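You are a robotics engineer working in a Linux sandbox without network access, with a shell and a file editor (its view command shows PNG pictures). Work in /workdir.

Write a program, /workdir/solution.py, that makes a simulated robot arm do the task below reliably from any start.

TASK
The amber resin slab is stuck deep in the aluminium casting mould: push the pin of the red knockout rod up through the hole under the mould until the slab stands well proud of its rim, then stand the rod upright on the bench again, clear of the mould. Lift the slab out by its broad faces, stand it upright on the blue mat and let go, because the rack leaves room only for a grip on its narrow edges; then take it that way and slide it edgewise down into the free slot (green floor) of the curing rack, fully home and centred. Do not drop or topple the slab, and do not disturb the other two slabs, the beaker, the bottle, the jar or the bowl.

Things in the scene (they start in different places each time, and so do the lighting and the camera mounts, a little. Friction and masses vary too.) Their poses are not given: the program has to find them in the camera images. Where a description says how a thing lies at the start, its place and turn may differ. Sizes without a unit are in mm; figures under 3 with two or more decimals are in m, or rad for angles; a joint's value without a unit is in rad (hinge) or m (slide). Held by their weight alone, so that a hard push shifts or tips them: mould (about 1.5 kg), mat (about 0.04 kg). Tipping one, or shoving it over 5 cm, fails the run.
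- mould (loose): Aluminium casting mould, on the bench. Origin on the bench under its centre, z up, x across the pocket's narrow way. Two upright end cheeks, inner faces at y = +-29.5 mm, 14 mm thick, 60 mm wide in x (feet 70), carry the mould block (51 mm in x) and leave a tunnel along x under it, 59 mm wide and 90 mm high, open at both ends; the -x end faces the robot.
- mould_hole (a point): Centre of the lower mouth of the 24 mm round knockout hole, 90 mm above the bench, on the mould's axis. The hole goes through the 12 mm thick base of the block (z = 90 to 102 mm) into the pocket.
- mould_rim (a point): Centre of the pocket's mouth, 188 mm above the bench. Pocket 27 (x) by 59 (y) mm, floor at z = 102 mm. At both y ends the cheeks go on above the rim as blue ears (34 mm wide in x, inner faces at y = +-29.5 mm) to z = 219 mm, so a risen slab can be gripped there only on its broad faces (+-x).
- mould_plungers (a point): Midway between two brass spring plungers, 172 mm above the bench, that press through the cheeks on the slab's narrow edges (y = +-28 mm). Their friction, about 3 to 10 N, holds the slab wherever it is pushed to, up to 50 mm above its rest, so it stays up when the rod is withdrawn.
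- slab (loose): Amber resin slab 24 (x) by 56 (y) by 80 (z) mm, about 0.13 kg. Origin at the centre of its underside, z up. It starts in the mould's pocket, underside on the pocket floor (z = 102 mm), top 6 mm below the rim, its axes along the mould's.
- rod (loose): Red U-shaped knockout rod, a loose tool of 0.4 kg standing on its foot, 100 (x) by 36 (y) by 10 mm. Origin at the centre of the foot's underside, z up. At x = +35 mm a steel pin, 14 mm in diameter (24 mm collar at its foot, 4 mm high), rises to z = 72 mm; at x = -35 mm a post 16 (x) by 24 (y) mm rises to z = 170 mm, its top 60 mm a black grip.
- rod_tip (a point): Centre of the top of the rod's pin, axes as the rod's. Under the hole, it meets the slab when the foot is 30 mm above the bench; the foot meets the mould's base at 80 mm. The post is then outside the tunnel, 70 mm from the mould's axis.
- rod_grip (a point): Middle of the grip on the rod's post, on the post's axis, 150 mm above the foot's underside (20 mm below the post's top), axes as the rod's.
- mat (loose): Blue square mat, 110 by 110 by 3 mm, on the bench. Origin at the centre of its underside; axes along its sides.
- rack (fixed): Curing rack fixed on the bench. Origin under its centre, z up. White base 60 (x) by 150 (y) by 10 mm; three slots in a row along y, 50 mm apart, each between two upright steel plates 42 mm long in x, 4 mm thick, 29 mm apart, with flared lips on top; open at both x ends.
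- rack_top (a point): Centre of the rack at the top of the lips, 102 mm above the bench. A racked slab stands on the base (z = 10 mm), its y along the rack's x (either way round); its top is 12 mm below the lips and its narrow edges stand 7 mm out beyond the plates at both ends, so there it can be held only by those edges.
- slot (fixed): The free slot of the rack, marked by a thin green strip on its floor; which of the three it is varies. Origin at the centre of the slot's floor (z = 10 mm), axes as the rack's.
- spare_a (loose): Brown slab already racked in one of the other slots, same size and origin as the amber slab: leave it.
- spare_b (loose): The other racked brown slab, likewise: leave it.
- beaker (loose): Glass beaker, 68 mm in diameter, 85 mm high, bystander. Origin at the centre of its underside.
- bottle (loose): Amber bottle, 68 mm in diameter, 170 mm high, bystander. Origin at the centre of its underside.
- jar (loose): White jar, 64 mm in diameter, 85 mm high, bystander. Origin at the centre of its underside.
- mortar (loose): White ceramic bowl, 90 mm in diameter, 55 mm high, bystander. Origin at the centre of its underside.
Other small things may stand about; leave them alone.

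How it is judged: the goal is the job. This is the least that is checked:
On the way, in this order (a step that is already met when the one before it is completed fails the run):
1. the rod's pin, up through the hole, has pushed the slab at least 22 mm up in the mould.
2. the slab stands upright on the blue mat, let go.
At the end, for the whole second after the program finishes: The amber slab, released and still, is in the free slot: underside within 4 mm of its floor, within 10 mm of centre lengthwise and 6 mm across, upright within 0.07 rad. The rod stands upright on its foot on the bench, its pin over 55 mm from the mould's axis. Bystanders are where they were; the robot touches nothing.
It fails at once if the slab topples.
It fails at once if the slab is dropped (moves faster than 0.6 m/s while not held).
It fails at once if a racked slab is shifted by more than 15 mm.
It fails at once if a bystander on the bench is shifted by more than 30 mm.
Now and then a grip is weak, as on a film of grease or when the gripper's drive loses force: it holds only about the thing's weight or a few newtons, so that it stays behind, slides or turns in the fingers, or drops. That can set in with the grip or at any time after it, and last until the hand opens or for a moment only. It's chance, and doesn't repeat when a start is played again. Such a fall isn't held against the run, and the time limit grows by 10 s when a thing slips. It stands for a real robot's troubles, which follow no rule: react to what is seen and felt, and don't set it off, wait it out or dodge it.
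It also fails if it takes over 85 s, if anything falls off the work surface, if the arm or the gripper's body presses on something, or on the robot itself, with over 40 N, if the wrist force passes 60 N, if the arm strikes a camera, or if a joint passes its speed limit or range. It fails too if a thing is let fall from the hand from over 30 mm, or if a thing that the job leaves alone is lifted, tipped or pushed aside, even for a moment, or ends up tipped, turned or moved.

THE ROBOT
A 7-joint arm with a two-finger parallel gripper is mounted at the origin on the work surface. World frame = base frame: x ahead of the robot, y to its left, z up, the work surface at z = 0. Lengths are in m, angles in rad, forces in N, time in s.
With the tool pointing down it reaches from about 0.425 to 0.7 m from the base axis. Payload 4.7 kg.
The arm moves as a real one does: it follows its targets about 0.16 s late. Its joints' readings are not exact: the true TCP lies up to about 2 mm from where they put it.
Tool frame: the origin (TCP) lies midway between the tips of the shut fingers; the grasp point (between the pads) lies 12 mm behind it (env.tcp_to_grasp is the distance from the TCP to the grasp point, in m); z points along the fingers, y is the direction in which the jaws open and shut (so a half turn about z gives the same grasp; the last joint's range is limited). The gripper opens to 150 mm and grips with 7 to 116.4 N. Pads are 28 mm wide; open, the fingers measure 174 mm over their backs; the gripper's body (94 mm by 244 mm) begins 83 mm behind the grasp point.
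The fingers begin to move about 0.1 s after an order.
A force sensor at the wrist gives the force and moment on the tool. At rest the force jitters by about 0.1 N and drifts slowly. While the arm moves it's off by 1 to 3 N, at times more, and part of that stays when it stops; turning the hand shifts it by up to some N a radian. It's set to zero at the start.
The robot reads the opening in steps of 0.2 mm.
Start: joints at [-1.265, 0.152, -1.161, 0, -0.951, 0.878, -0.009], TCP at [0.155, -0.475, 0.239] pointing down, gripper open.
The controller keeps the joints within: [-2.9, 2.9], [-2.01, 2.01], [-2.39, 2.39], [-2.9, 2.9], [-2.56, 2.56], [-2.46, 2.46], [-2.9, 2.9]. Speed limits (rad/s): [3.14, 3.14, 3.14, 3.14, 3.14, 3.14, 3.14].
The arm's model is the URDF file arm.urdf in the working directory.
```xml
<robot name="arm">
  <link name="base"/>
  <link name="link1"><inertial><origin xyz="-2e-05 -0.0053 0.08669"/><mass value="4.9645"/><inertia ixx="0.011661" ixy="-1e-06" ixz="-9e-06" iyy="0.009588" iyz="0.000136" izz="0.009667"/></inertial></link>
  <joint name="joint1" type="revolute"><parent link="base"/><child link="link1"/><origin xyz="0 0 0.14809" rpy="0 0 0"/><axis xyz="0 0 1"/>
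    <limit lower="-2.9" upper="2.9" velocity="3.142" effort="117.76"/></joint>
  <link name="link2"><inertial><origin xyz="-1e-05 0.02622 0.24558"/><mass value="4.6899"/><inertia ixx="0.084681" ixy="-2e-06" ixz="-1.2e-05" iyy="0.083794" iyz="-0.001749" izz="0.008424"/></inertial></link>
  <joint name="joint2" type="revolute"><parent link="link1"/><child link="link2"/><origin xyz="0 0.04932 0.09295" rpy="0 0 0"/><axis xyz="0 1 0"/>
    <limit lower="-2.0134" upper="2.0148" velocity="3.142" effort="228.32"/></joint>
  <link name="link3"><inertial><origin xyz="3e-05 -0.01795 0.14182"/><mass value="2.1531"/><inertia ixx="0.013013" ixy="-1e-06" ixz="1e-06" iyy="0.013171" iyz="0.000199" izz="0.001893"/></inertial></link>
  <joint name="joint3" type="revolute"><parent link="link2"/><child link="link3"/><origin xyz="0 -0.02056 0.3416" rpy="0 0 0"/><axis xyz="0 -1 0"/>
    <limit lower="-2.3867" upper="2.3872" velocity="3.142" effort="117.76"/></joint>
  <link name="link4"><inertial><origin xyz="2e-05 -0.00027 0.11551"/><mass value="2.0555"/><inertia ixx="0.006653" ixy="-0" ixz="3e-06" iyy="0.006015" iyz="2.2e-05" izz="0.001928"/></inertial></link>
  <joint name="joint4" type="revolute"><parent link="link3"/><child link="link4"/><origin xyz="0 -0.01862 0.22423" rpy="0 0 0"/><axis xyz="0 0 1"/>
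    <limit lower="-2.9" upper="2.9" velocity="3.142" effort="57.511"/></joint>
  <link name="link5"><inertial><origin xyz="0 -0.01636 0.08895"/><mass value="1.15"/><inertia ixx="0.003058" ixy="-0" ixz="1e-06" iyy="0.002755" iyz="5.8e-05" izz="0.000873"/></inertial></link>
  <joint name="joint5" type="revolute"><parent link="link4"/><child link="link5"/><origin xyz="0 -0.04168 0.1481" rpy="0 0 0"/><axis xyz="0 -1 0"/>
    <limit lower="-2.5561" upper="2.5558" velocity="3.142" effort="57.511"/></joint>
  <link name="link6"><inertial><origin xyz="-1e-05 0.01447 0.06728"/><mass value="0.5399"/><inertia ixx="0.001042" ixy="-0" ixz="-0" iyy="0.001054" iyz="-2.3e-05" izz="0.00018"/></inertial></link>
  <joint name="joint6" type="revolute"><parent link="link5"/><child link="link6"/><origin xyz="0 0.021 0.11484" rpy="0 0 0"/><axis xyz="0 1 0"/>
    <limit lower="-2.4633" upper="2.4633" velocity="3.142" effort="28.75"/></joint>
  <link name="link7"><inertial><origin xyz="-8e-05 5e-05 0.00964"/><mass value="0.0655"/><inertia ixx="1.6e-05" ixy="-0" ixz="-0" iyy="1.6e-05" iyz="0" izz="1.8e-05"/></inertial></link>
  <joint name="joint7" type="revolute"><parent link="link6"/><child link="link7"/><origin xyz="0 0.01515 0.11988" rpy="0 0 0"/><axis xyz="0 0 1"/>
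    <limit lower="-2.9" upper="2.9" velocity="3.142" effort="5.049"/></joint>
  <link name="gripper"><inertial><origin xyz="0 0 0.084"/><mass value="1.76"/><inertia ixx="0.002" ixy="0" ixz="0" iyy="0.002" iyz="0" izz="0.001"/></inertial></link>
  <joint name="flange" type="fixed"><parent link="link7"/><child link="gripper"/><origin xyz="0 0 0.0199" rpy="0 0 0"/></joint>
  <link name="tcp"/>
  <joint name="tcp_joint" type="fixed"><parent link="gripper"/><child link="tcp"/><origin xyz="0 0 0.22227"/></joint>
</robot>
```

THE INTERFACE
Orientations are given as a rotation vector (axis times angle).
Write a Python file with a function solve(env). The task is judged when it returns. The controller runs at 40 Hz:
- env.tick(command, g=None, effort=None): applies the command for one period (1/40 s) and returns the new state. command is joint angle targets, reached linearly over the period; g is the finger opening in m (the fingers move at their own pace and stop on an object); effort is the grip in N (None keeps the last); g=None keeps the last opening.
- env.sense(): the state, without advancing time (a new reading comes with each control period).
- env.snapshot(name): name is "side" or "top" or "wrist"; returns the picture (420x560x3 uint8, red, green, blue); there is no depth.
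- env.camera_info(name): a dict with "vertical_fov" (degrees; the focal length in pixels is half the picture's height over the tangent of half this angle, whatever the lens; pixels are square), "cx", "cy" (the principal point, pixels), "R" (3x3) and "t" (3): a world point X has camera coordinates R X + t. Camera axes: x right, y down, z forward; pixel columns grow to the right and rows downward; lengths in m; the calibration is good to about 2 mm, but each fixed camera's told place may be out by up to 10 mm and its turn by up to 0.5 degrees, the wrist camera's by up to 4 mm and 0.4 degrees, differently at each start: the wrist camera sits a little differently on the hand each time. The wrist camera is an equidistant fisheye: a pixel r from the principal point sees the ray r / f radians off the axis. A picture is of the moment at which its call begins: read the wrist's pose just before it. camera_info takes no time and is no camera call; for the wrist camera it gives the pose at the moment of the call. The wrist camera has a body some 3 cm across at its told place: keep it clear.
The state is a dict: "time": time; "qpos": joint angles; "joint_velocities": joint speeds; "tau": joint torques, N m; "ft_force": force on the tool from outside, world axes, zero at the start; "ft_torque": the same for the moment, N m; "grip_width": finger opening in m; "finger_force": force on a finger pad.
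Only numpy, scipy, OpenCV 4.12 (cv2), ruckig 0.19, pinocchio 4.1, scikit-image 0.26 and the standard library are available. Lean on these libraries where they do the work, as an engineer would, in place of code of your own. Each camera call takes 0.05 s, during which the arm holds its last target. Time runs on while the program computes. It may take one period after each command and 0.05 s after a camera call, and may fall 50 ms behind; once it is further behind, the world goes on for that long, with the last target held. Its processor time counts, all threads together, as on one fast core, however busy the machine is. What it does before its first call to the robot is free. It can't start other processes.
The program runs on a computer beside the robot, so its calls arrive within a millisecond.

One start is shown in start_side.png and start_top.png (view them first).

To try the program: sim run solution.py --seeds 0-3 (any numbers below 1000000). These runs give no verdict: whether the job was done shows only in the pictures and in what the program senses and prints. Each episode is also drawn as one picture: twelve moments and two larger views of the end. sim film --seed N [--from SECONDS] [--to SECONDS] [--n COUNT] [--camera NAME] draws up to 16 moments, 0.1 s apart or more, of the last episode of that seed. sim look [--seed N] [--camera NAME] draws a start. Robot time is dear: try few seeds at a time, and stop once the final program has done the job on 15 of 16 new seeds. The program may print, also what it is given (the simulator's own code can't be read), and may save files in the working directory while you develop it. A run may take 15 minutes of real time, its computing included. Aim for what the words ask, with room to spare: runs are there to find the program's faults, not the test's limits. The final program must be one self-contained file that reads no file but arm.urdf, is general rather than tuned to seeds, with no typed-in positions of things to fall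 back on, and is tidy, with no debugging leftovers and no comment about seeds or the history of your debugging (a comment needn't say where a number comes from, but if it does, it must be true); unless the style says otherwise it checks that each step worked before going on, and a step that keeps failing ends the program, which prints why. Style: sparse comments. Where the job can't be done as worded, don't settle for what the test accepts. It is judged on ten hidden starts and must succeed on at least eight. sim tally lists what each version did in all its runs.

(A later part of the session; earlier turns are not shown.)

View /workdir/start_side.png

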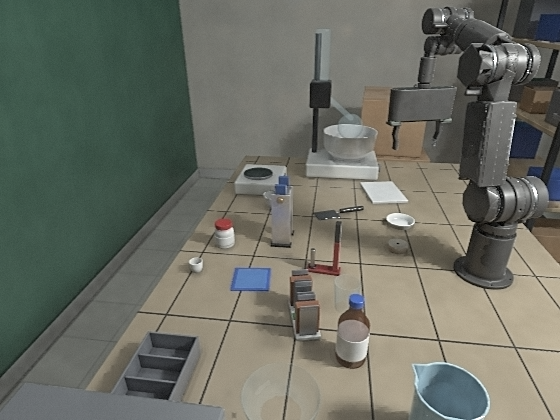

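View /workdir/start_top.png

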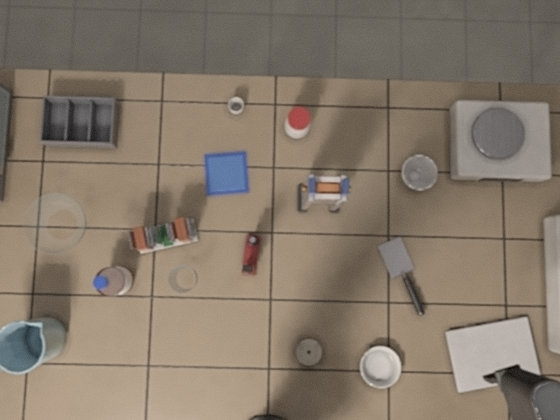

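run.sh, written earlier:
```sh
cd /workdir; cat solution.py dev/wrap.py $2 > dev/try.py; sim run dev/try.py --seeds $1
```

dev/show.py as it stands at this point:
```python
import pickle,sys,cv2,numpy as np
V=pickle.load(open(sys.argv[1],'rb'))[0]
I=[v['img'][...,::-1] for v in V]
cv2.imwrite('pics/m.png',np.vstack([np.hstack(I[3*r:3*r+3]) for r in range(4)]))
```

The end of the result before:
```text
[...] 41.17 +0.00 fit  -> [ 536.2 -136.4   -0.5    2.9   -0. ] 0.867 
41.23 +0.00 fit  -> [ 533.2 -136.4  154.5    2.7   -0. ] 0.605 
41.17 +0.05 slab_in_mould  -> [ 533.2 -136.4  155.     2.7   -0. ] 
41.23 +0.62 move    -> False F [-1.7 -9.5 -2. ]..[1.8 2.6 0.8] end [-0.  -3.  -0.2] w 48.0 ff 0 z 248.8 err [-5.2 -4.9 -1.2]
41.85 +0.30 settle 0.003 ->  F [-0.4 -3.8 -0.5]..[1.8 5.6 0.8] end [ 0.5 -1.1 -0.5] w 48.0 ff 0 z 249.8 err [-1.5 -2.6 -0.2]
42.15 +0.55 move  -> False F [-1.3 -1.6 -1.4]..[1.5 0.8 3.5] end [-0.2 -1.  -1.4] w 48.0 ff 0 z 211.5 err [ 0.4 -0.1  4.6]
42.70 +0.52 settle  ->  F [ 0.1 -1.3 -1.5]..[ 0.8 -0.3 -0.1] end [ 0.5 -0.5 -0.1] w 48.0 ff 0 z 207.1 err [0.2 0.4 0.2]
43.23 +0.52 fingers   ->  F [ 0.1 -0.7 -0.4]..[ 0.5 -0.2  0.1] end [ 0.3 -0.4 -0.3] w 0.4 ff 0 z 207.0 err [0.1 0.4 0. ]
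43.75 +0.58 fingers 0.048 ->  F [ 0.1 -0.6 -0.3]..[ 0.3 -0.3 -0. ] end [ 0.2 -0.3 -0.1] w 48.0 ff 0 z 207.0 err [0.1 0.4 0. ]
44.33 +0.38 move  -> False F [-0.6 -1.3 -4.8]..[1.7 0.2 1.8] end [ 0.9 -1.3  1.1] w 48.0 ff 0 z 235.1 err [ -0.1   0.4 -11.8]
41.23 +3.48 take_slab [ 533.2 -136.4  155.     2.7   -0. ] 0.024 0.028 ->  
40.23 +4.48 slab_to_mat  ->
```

```bash
cd /workdir; cat > dev/sv.py <<'E'
import pickle,sys,cv2,numpy as np
L,V=pickle.load(open(f'data/r{sys.argv[1]}.pk','rb'))
ids=[int(a) for a in sys.argv[2:]] or range(len(V))
crop=len(sys.argv)>2
I=[]
for i in ids:
    im=V[i][3][...,::-1].copy()
    if crop: im=cv2.resize(im[20:230,135:415],None,fx=2,fy=2,interpolation=cv2.INTER_CUBIC)
    cv2.putText(im,'%d %.1f'%(i,V[i][0]),(5,20),0,.7,(0,255,255),2);I.append(im)
n=3 if len(I)<=9 else 4
while len(I)%n:I.append(I[0]*0)
cv2.imwrite('pics/m.png',np.vstack([np.hstack(I[r:r+n]) for r in range(0,len(I),n)]))
E
python dev/sv.py 0 1 2 6 7 8 9 10 11 12
```

View /workdir/pics/m.png

View /workdir/pics/film_4_3.png

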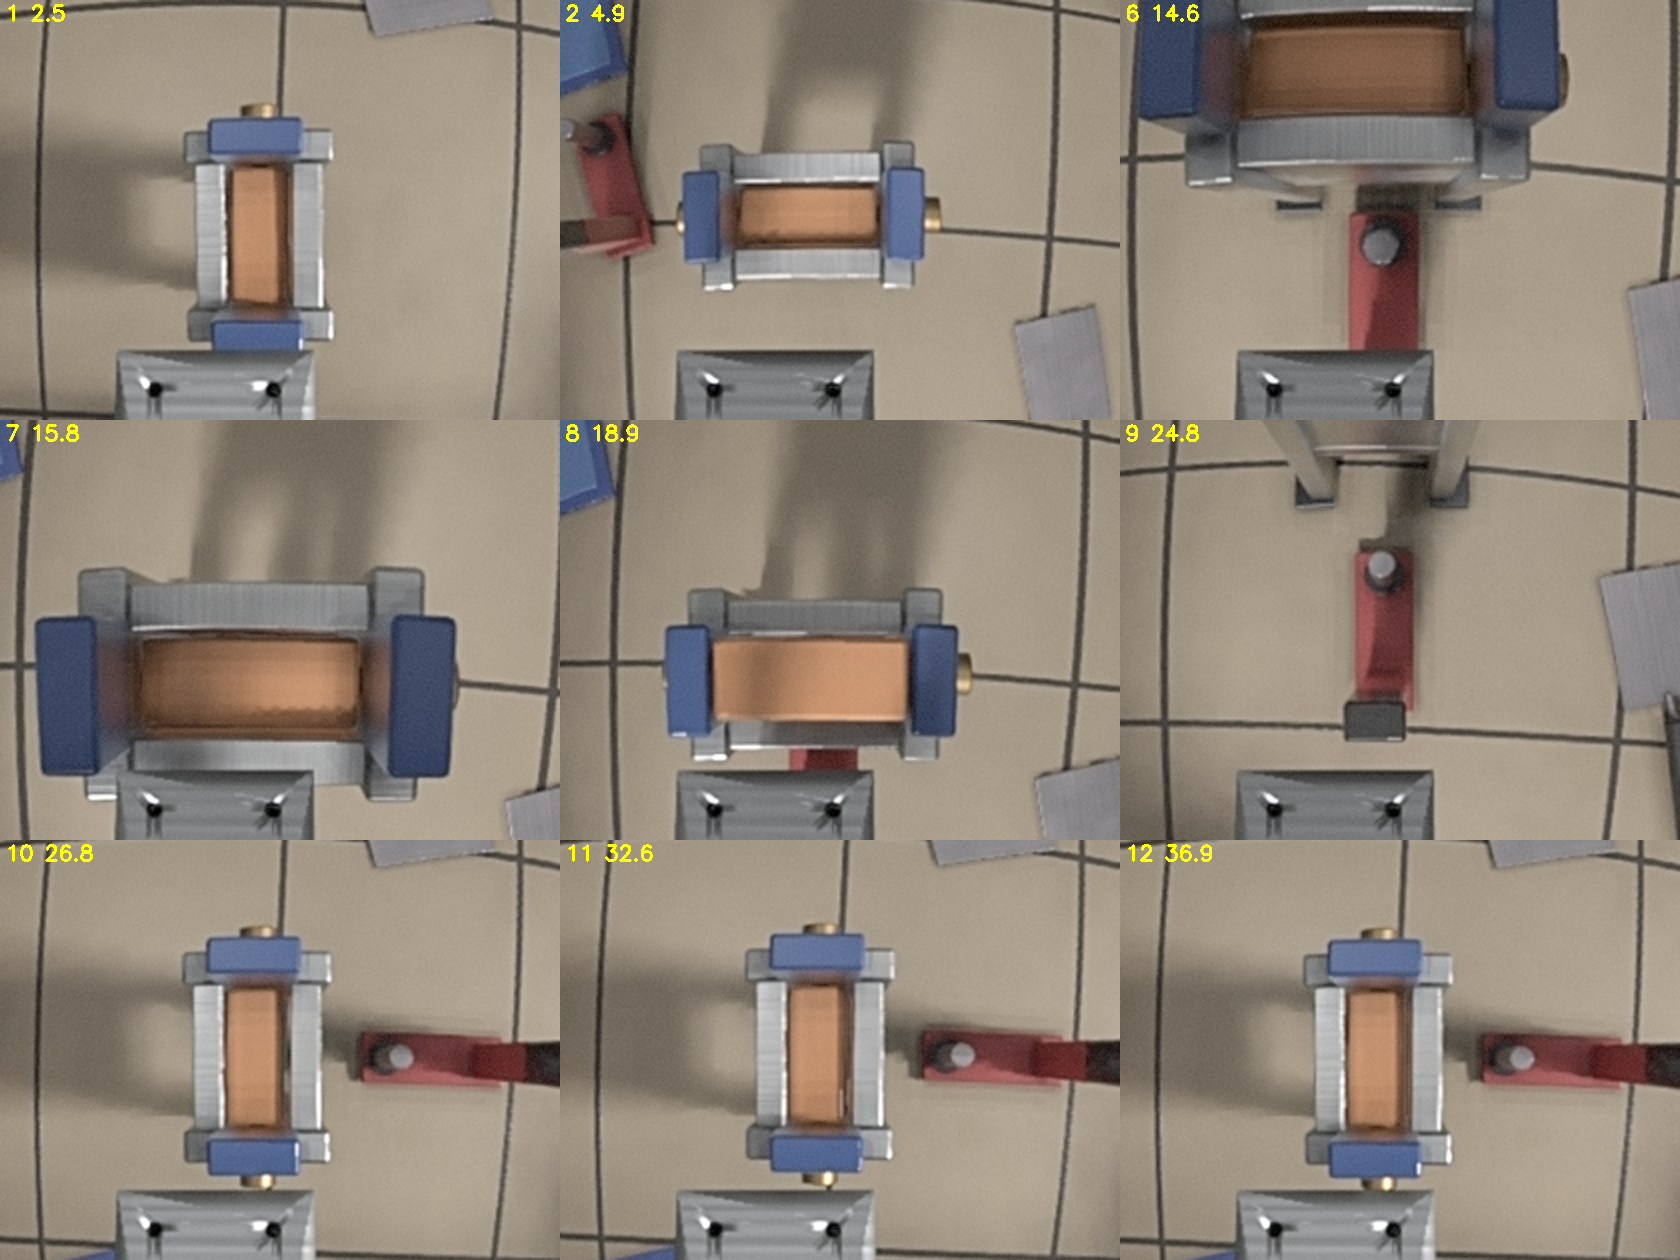

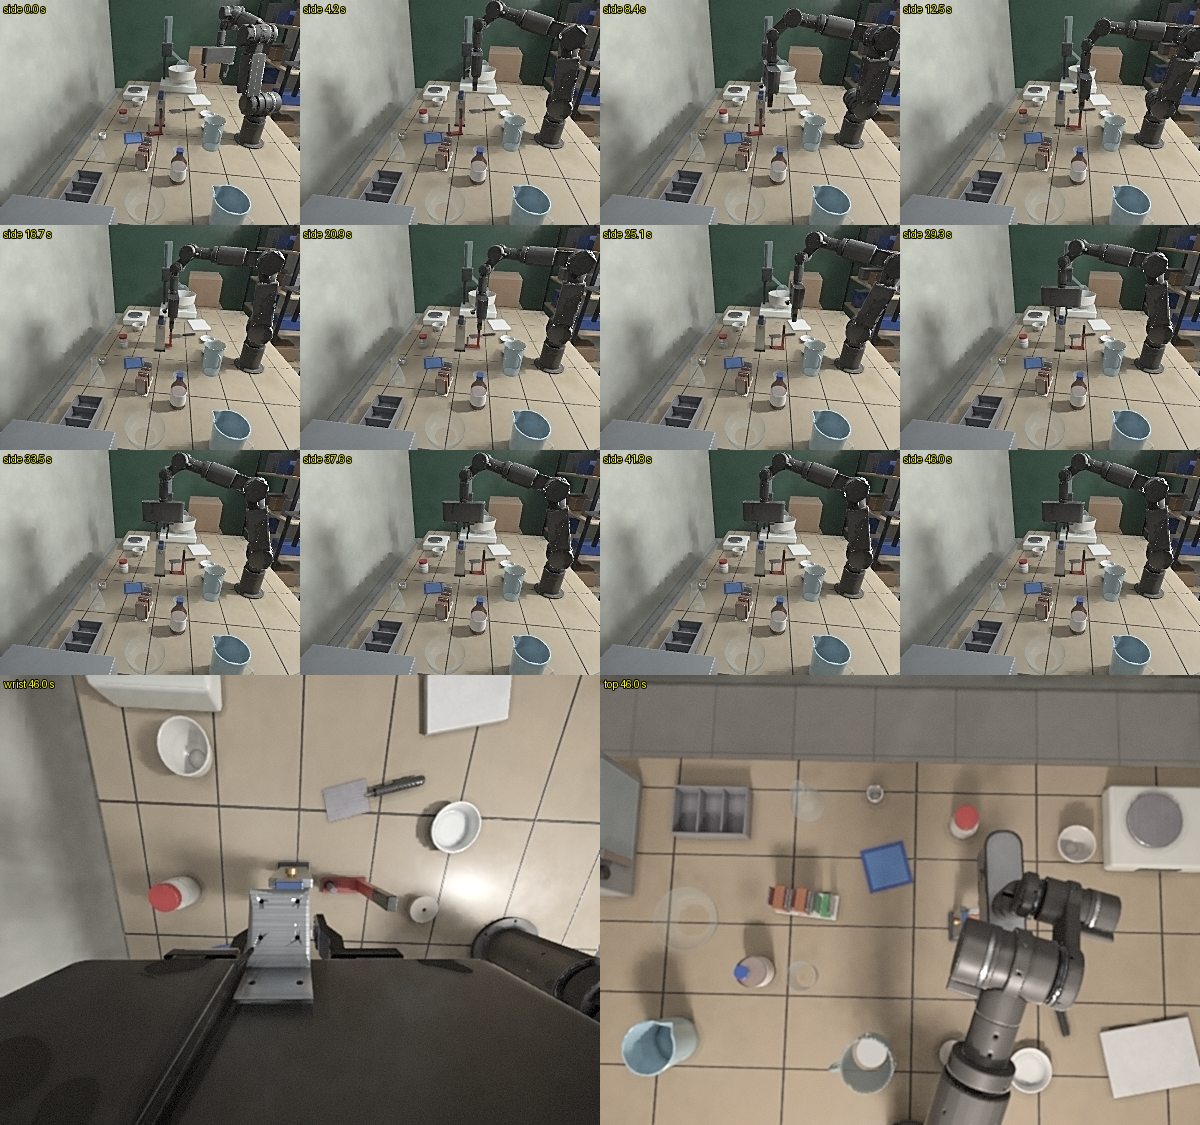

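```bash
cd /workdir; python -c "
import pickle,numpy as np
np.set_printoptions(precision=2,suppress=True,linewidth=200)
L,V=pickle.load(open('data/r0.pk','rb'))
for q,g,e,s in L[::2]:
    if 16.8<s['time']<20.3:print(round(s['time'],2),s['ft_force'],s['ft_torque'],s['grip_width'])
"; sim film --seed 3 --from 18.5 --to 26 --n 16 --camera wrist
```

```text
16.83 [-1.77  0.56 -4.98] [0.01 0.17 0.01] 0.023391
16.88 [-2.24  0.43 -4.86] [0.03 0.16 0.01] 0.023391
16.93 [-2.13  0.92 -4.13] [ 0.02  0.12 -0.01] 0.023391
16.98 [-2.08  0.08 -4.41] [0.02 0.13 0.01] 0.023391
17.03 [-1.84  0.32 -3.91] [0.01 0.13 0.01] 0.023391
17.08 [-1.62  0.5  -4.29] [-0.    0.09 -0.01] 0.023391
17.13 [-1.97  0.41 -4.67] [ 0.02  0.17 -0.01] 0.023391
17.18 [-1.58  0.68 -4.76] [0.   0.14 0.02] 0.023391
17.23 [-1.51 -0.18 -4.81] [0.   0.1  0.01] 0.023391
17.28 [-1.68 -0.24 -5.27] [0.02 0.15 0.01] 0.023391
17.33 [-2.   -0.23 -4.58] [ 0.01  0.14 -0.  ] 0.023391
17.38 [-1.15 -0.27 -6.75] [-0.02  0.16 -0.01] 0.023391
17.43 [-2.41 -0.13 -8.03] [-0.03  0.37 -0.  ] 0.023391
17.48 [-1.65  0.18 -8.82] [ 0.02  0.33 -0.01] 0.023391
17.53 [-2.18 -0.29 -8.56] [-0.02  0.34 -0.  ] 0.023391
17.58 [-1.99  0.04 -7.94] [-0.02  0.36 -0.01] 0.023391
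17.63 [-1.78 -0.11 -7.83] [-0.02  0.36  0.01] 0.023391
17.68 [-1.56 -0.08 -7.31] [-0.03  0.4  -0.  ] 0.023391
17.73 [-1.52  0.38 -7.83] [ 0.    0.38 -0.02] 0.023391
17.78 [-1.86  0.42 -8.03] [-0.03  0.39  0.  ] 0.023391
17.83 [-2.18  0.95 -7.84] [ 0.05  0.39 -0.01] 0.023391
17.88 [-2.34  0.17 -8.23] [-0.    0.38  0.01] 0.023391
17.93 [-1.87  0.44 -7.86] [0.03 0.37 0.  ] 0.023391
17.98 [-1.9  -0.05 -7.92] [0.04 0.37 0.02] 0.023391
18.03 [-2.12 -0.35 -7.51] [0.03 0.37 0.  ] 0.023391
18.08 [-2.14  0.33 -7.75] [0.04 0.38 0.  ] 0.023391
18.13 [-1.77 -0.41 -7.34] [0.04 0.38 0.03] 0.023391
18.18 [-1.33 -0.47 -7.85] [0.04 0.37 0.03] 0.023391
18.23 [-1.46  0.02 -7.57] [0.05 0.37 0.01] 0.023391
18.28 [-1.43  0.33 -7.61] [0.04 0.36 0.02] 0.023391
18.33 [-1.82  0.89 -7.25] [0.06 0.39 0.01] 0.023391
18.38 [-1.98  0.07 -7.41] [0.04 0.38 0.02] 0.023391
18.43 [-2.12  0.32 -7.48] [0.05 0.38 0.03] 0.023391
18.48 [-1.88  0.62 -7.64] [0.05 0.37 0.02] 0.023391
18.53 [-1.35  0.42 -7.81] [0.05 0.38 0.01] 0.023391
18.58 [-1.84  0.39 -8.13] [0.08 0.37 0.04] 0.023391
18.63 [-1.99  0.47 -7.4 ] [0.08 0.39 0.02] 0.023391
18.68 [-2.39  0.78 -7.34] [0.08 0.41 0.02] 0.023391
18.73 [-1.99  0.66 -7.23] [0.07 0.39 0.02] 0.023391
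18.78 [-2.11  0.5  -7.36] [0.08 0.38 0.  ] 0.023391
18.83 [-1.76  0.44 -7.36] [0.08 0.35 0.03] 0.023391
18.99 [-1.77  0.52 -7.3 ] [0.08 0.33 0.03] 0.023391
19.04 [-1.98  0.46 -7.24] [0.09 0.33 0.01] 0.023391
19.09 [-1.89  0.46 -7.29] [0.08 0.33 0.  ] 0.023391
19.14 [-3.05  0.8  -6.08] [0.17 0.58 0.02] 0.023391
19.19 [-1.72 -0.33 -2.61] [ 0.02  0.01 -0.01] 0.023391
19.24 [-1.07 -0.35 -2.48] [0.02 0.03 0.01] 0.023391
19.29 [-0.72 -0.43 -4.84] [-0.03  0.04 -0.02] 0.023391
19.34 [-1.97 -0.36 -4.53] [ 0.01  0.12 -0.  ] 0.023391
19.39 [-1.52 -0.42 -4.48] [0.02 0.11 0.01] 0.023391
19.44 [-3.59  0.09 -4.18] [0.08 0.32 0.01] 0.023391
19.49 [-1.89 -0.02 -4.95] [0.06 0.24 0.  ] 0.023391
19.54 [-0.7  -0.07 -4.46] [0.   0.13 0.01] 0.023391
19.59 [-1.51  0.02 -3.75] [ 0.01  0.08 -0.  ] 0.023391
19.64 [-1.38  0.23 -3.85] [ 0.02  0.11 -0.01] 0.023391
19.69 [-1.75  0.59 -3.73] [0.03 0.18 0.01] 0.023391
19.74 [-1.7   0.28 -3.4 ] [0.03 0.14 0.  ] 0.023391
19.79 [-0.87 -1.05 -4.24] [-0.02  0.11  0.01] 0.023391
19.84 [-1.08 -0.46 -4.08] [0.03 0.14 0.  ] 0.023391
19.89 [-1.93 -0.04 -4.16] [0.   0.13 0.  ] 0.023391
19.94 [-2.76 -0.22 -4.84] [0.01 0.12 0.01] 0.023391
19.99 [-2.29  0.42 -5.23] [ 0.05  0.19 -0.01] 0.023391
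20.04 [-2.7   0.12 -4.74] [0.03 0.21 0.  ] 0.023391
20.09 [-2.01  0.09 -4.7 ] [ 0.01  0.11 -0.01] 0.023391
20.14 [-1.95 -0.19 -4.66] [-0.01  0.1   0.02] 0.023391
20.19 [-1.93 -0.15 -4.  ] [0.01 0.11 0.01] 0.023391
20.24 [-1.95 -0.16 -3.83] [-0.02  0.1   0.  ] 0.023391
20.29 [-1.56  0.51 -4.67] [ 0.02  0.06 -0.01] 0.023391
picture: /workdir/pics/part_0_3.png
```

View /workdir/pics/part_0_3.png

```bash
cd /workdir; sim film --seed 3 --from 18.6 --to 20.1 --n 16 --camera wrist;  sim film --seed 3 --from 18.5 --to 26 --n 16 --camera side
```

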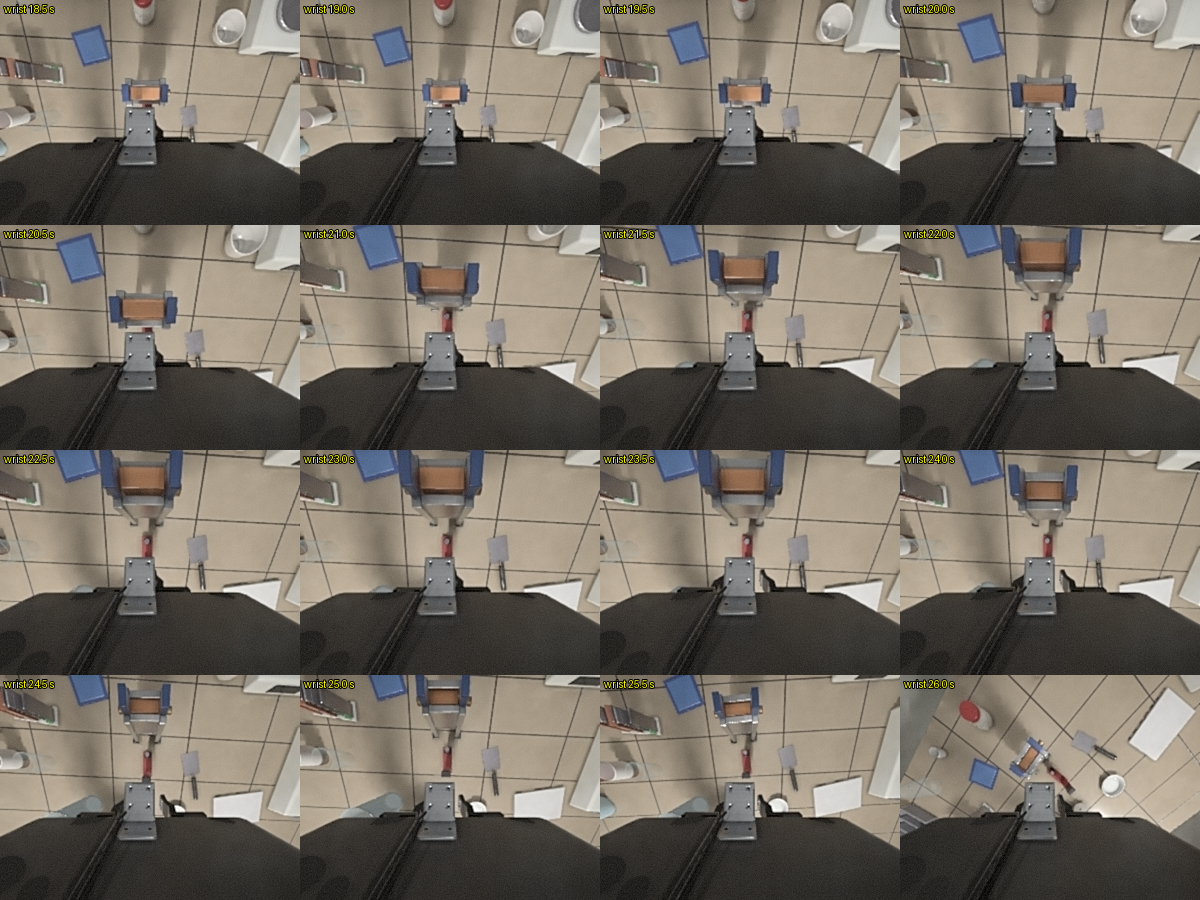

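```text
picture: /workdir/pics/part_1_3.png
picture: /workdir/pics/part_2_3.png
```

View /workdir/pics/part_2_3.png

```bash
cd /workdir; python -c "
import cv2,numpy as np
a=cv2.imread('pics/part_0_3.png');b=cv2.imread('pics/part_2_3.png');print(a.shape)
T=lambda im,i:im[i//4*225:i//4*225+225,i%4*300:i%4*300+300]
R=lambda x,f:cv2.resize(x,None,fx=f,fy=f,interpolation=cv2.INTER_CUBIC)
cv2.imwrite('pics/m.png',np.vstack([np.hstack([R(T(a,i)[0:120,100:200],3) for i in range(r*6,r*6+6)]) for r in range(2)]+[np.hstack([R(T(b,i)[75:135,140:190],6) for i in range(r*6,r*6+6)]) for r in range(2)]))"
```

View /workdir/pics/m.png

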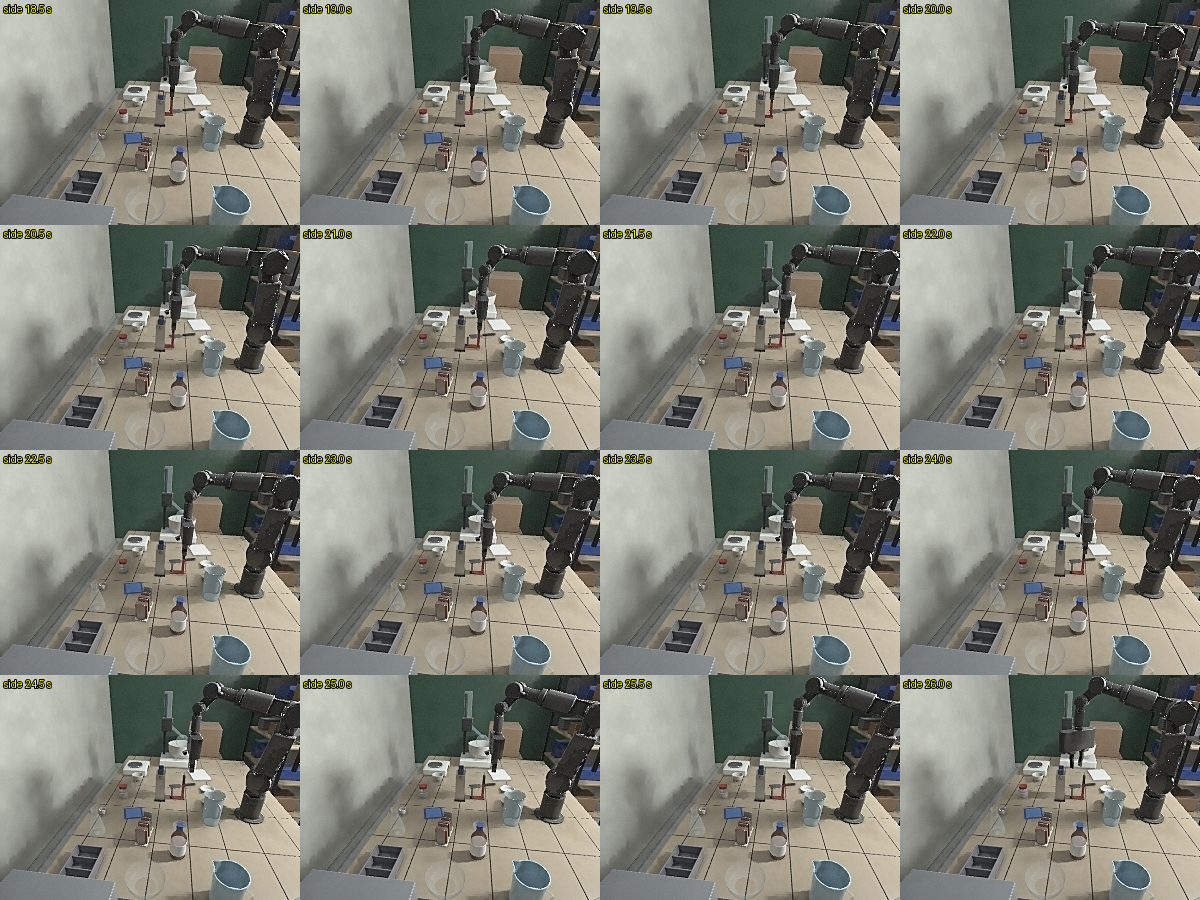

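```text
(900, 1200, 3)
```

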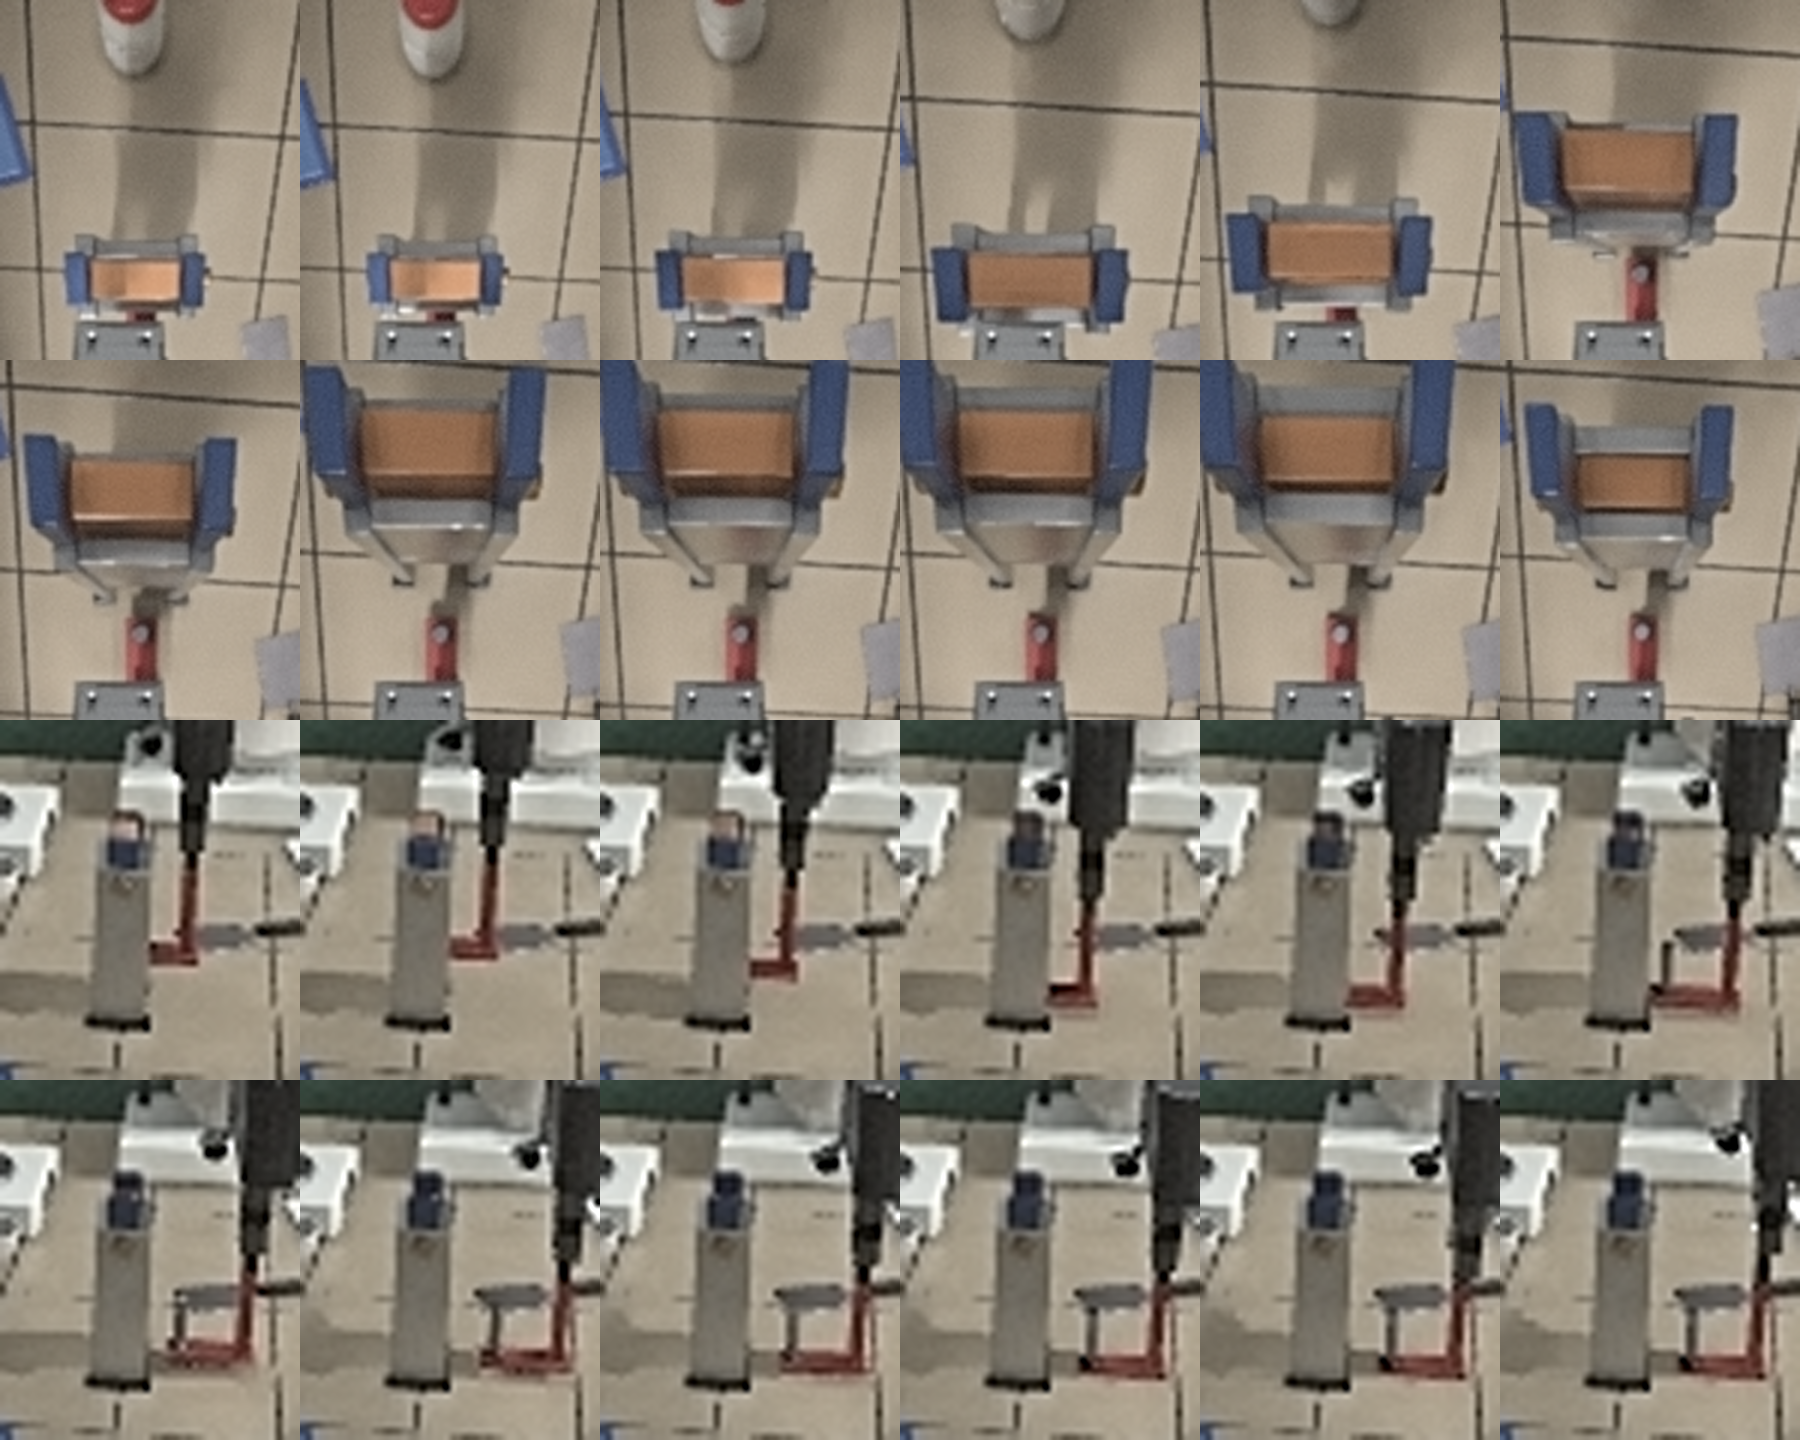

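```bash
cd /workdir; cat > dev/x1.py <<'E'
def _park(self):
    arm=self.arm
    for i in range(8):
        s=self.slab_in_mould(arm.look());print('%.1f'%arm.state['time'],None if s is None else (pose_of(s)-pose_of(self.at['mould']))*[1e3,1e3,1e3,57,57]);arm.wait(.4)
    raise Failure('test')
Job.park_rod=_park
E
sh dev/run.sh 4-5 dev/x1.py; grep -h feel data/r1.txt data/r2.txt
```

```text
seed 4: ran (25.22 s, 1.05 s of it while the program computed)
  peaks (forces smoothed over 0.04 s; joint_speed as a share of its limit): {'wrist_N': 7.77, 'joint_speed': 0.78}
  printed:
    19.9 [  0.3  -0.4 144.8   0.2   0. ]
    20.4 [  0.   -0.5 145.5   0.1   0. ]
    20.9 [  0.2  -0.4 144.8   0.3   0. ]
    21.4 [  0.2  -0.5 145.    0.3   0. ]
    21.9 [  0.   -0.4 145.3   0.1   0. ]
    22.4 [  0.1  -0.5 145.4   0.1   0. ]
    22.9 [  0.   -0.5 145.6   0.1   0. ]
    23.4 [  0.   -0.5 145.4   0.1   0. ]
    stopped: test
    log 2
seed 5: ran (24.27 s, 1.07 s of it while the program computed)
  peaks (forces smoothed over 0.04 s; joint_speed as a share of its limit): {'wrist_N': 7.62, 'joint_speed': 0.77}
  printed:
    18.9 [ -0.5   0.1 144.7   0.3   0. ]
    19.4 [ -0.2  -1.5 137.9   0.2   0. ]
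    19.9 [ -0.1  -1.3 137.9   0.2   0. ]
    20.4 [ -0.2  -1.1 137.8  -0.    0. ]
    21.0 [ -0.3  -0.9 139.1  -0.    0. ]
    21.5 [ -0.5   0.3 143.4  -0.    0. ]
    22.0 [ -0.2  -1.2 138.2  -0.1   0. ]
    22.5 [ -0.2  -1.2 137.7  -0.1   0. ]
    stopped: test
    log 1
seed 4 drawn, picture: /workdir/pics/film_6_4.png
seed 5 drawn, picture: /workdir/pics/film_6_5.png
2 run
15.14 +0.85 feel 0.165 0.020   -> False F [-2.7 -3.5 -4.8]..[-1.5 -2.4 -3.9] end [-2.2 -3.3 -4.1] w 23.4 ff 110 z 160.6 err [ 0.  -0.1 -4.6]
15.99 +1.45 feel 0.208 0.030   -> False F [-2.8 -3.6 -8.2]..[-0.6 -2.4 -3.9] end [-2.3 -2.9 -7.1] w 23.4 ff 110 z 204.0 err [-0.  -0.1 -4.2]
17.85 +0.88 feel 0.148 0.070   -> False F [-3.9 -3.9 -7.3]..[-0.7 -2.  -1.5] end [-2.2 -3.2 -3.5] w 23.4 ff 110 z 160.7 err [ 0.1 -0.1 12.5]
16.12 +0.85 feel 0.166 0.020   -> False F [ 3.1 -2.4 -4.4]..[ 4.8 -1.2 -3.4] end [ 3.8 -1.9 -3.8] w 23.4 ff 110 z 161.1 err [ 0.1 -0.1 -4.4]
16.98 +1.45 feel 0.209 0.030   -> False F [ 3.4 -2.4 -8.1]..[ 5.  -0.8 -3.4] end [ 3.8 -1.6 -6.7] w 23.4 ff 110 z 204.6 err [-0.  -0.1 -4. ]
18.82 +0.88 feel 0.149 0.070   -> False F [ 2.5 -2.7 -6.6]..[ 5.3 -0.8 -1.4] end [ 3.8 -2.7 -3.8] w 23.4 ff 110 z 160.6 err [ 0.2  0.2 12. ]
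```

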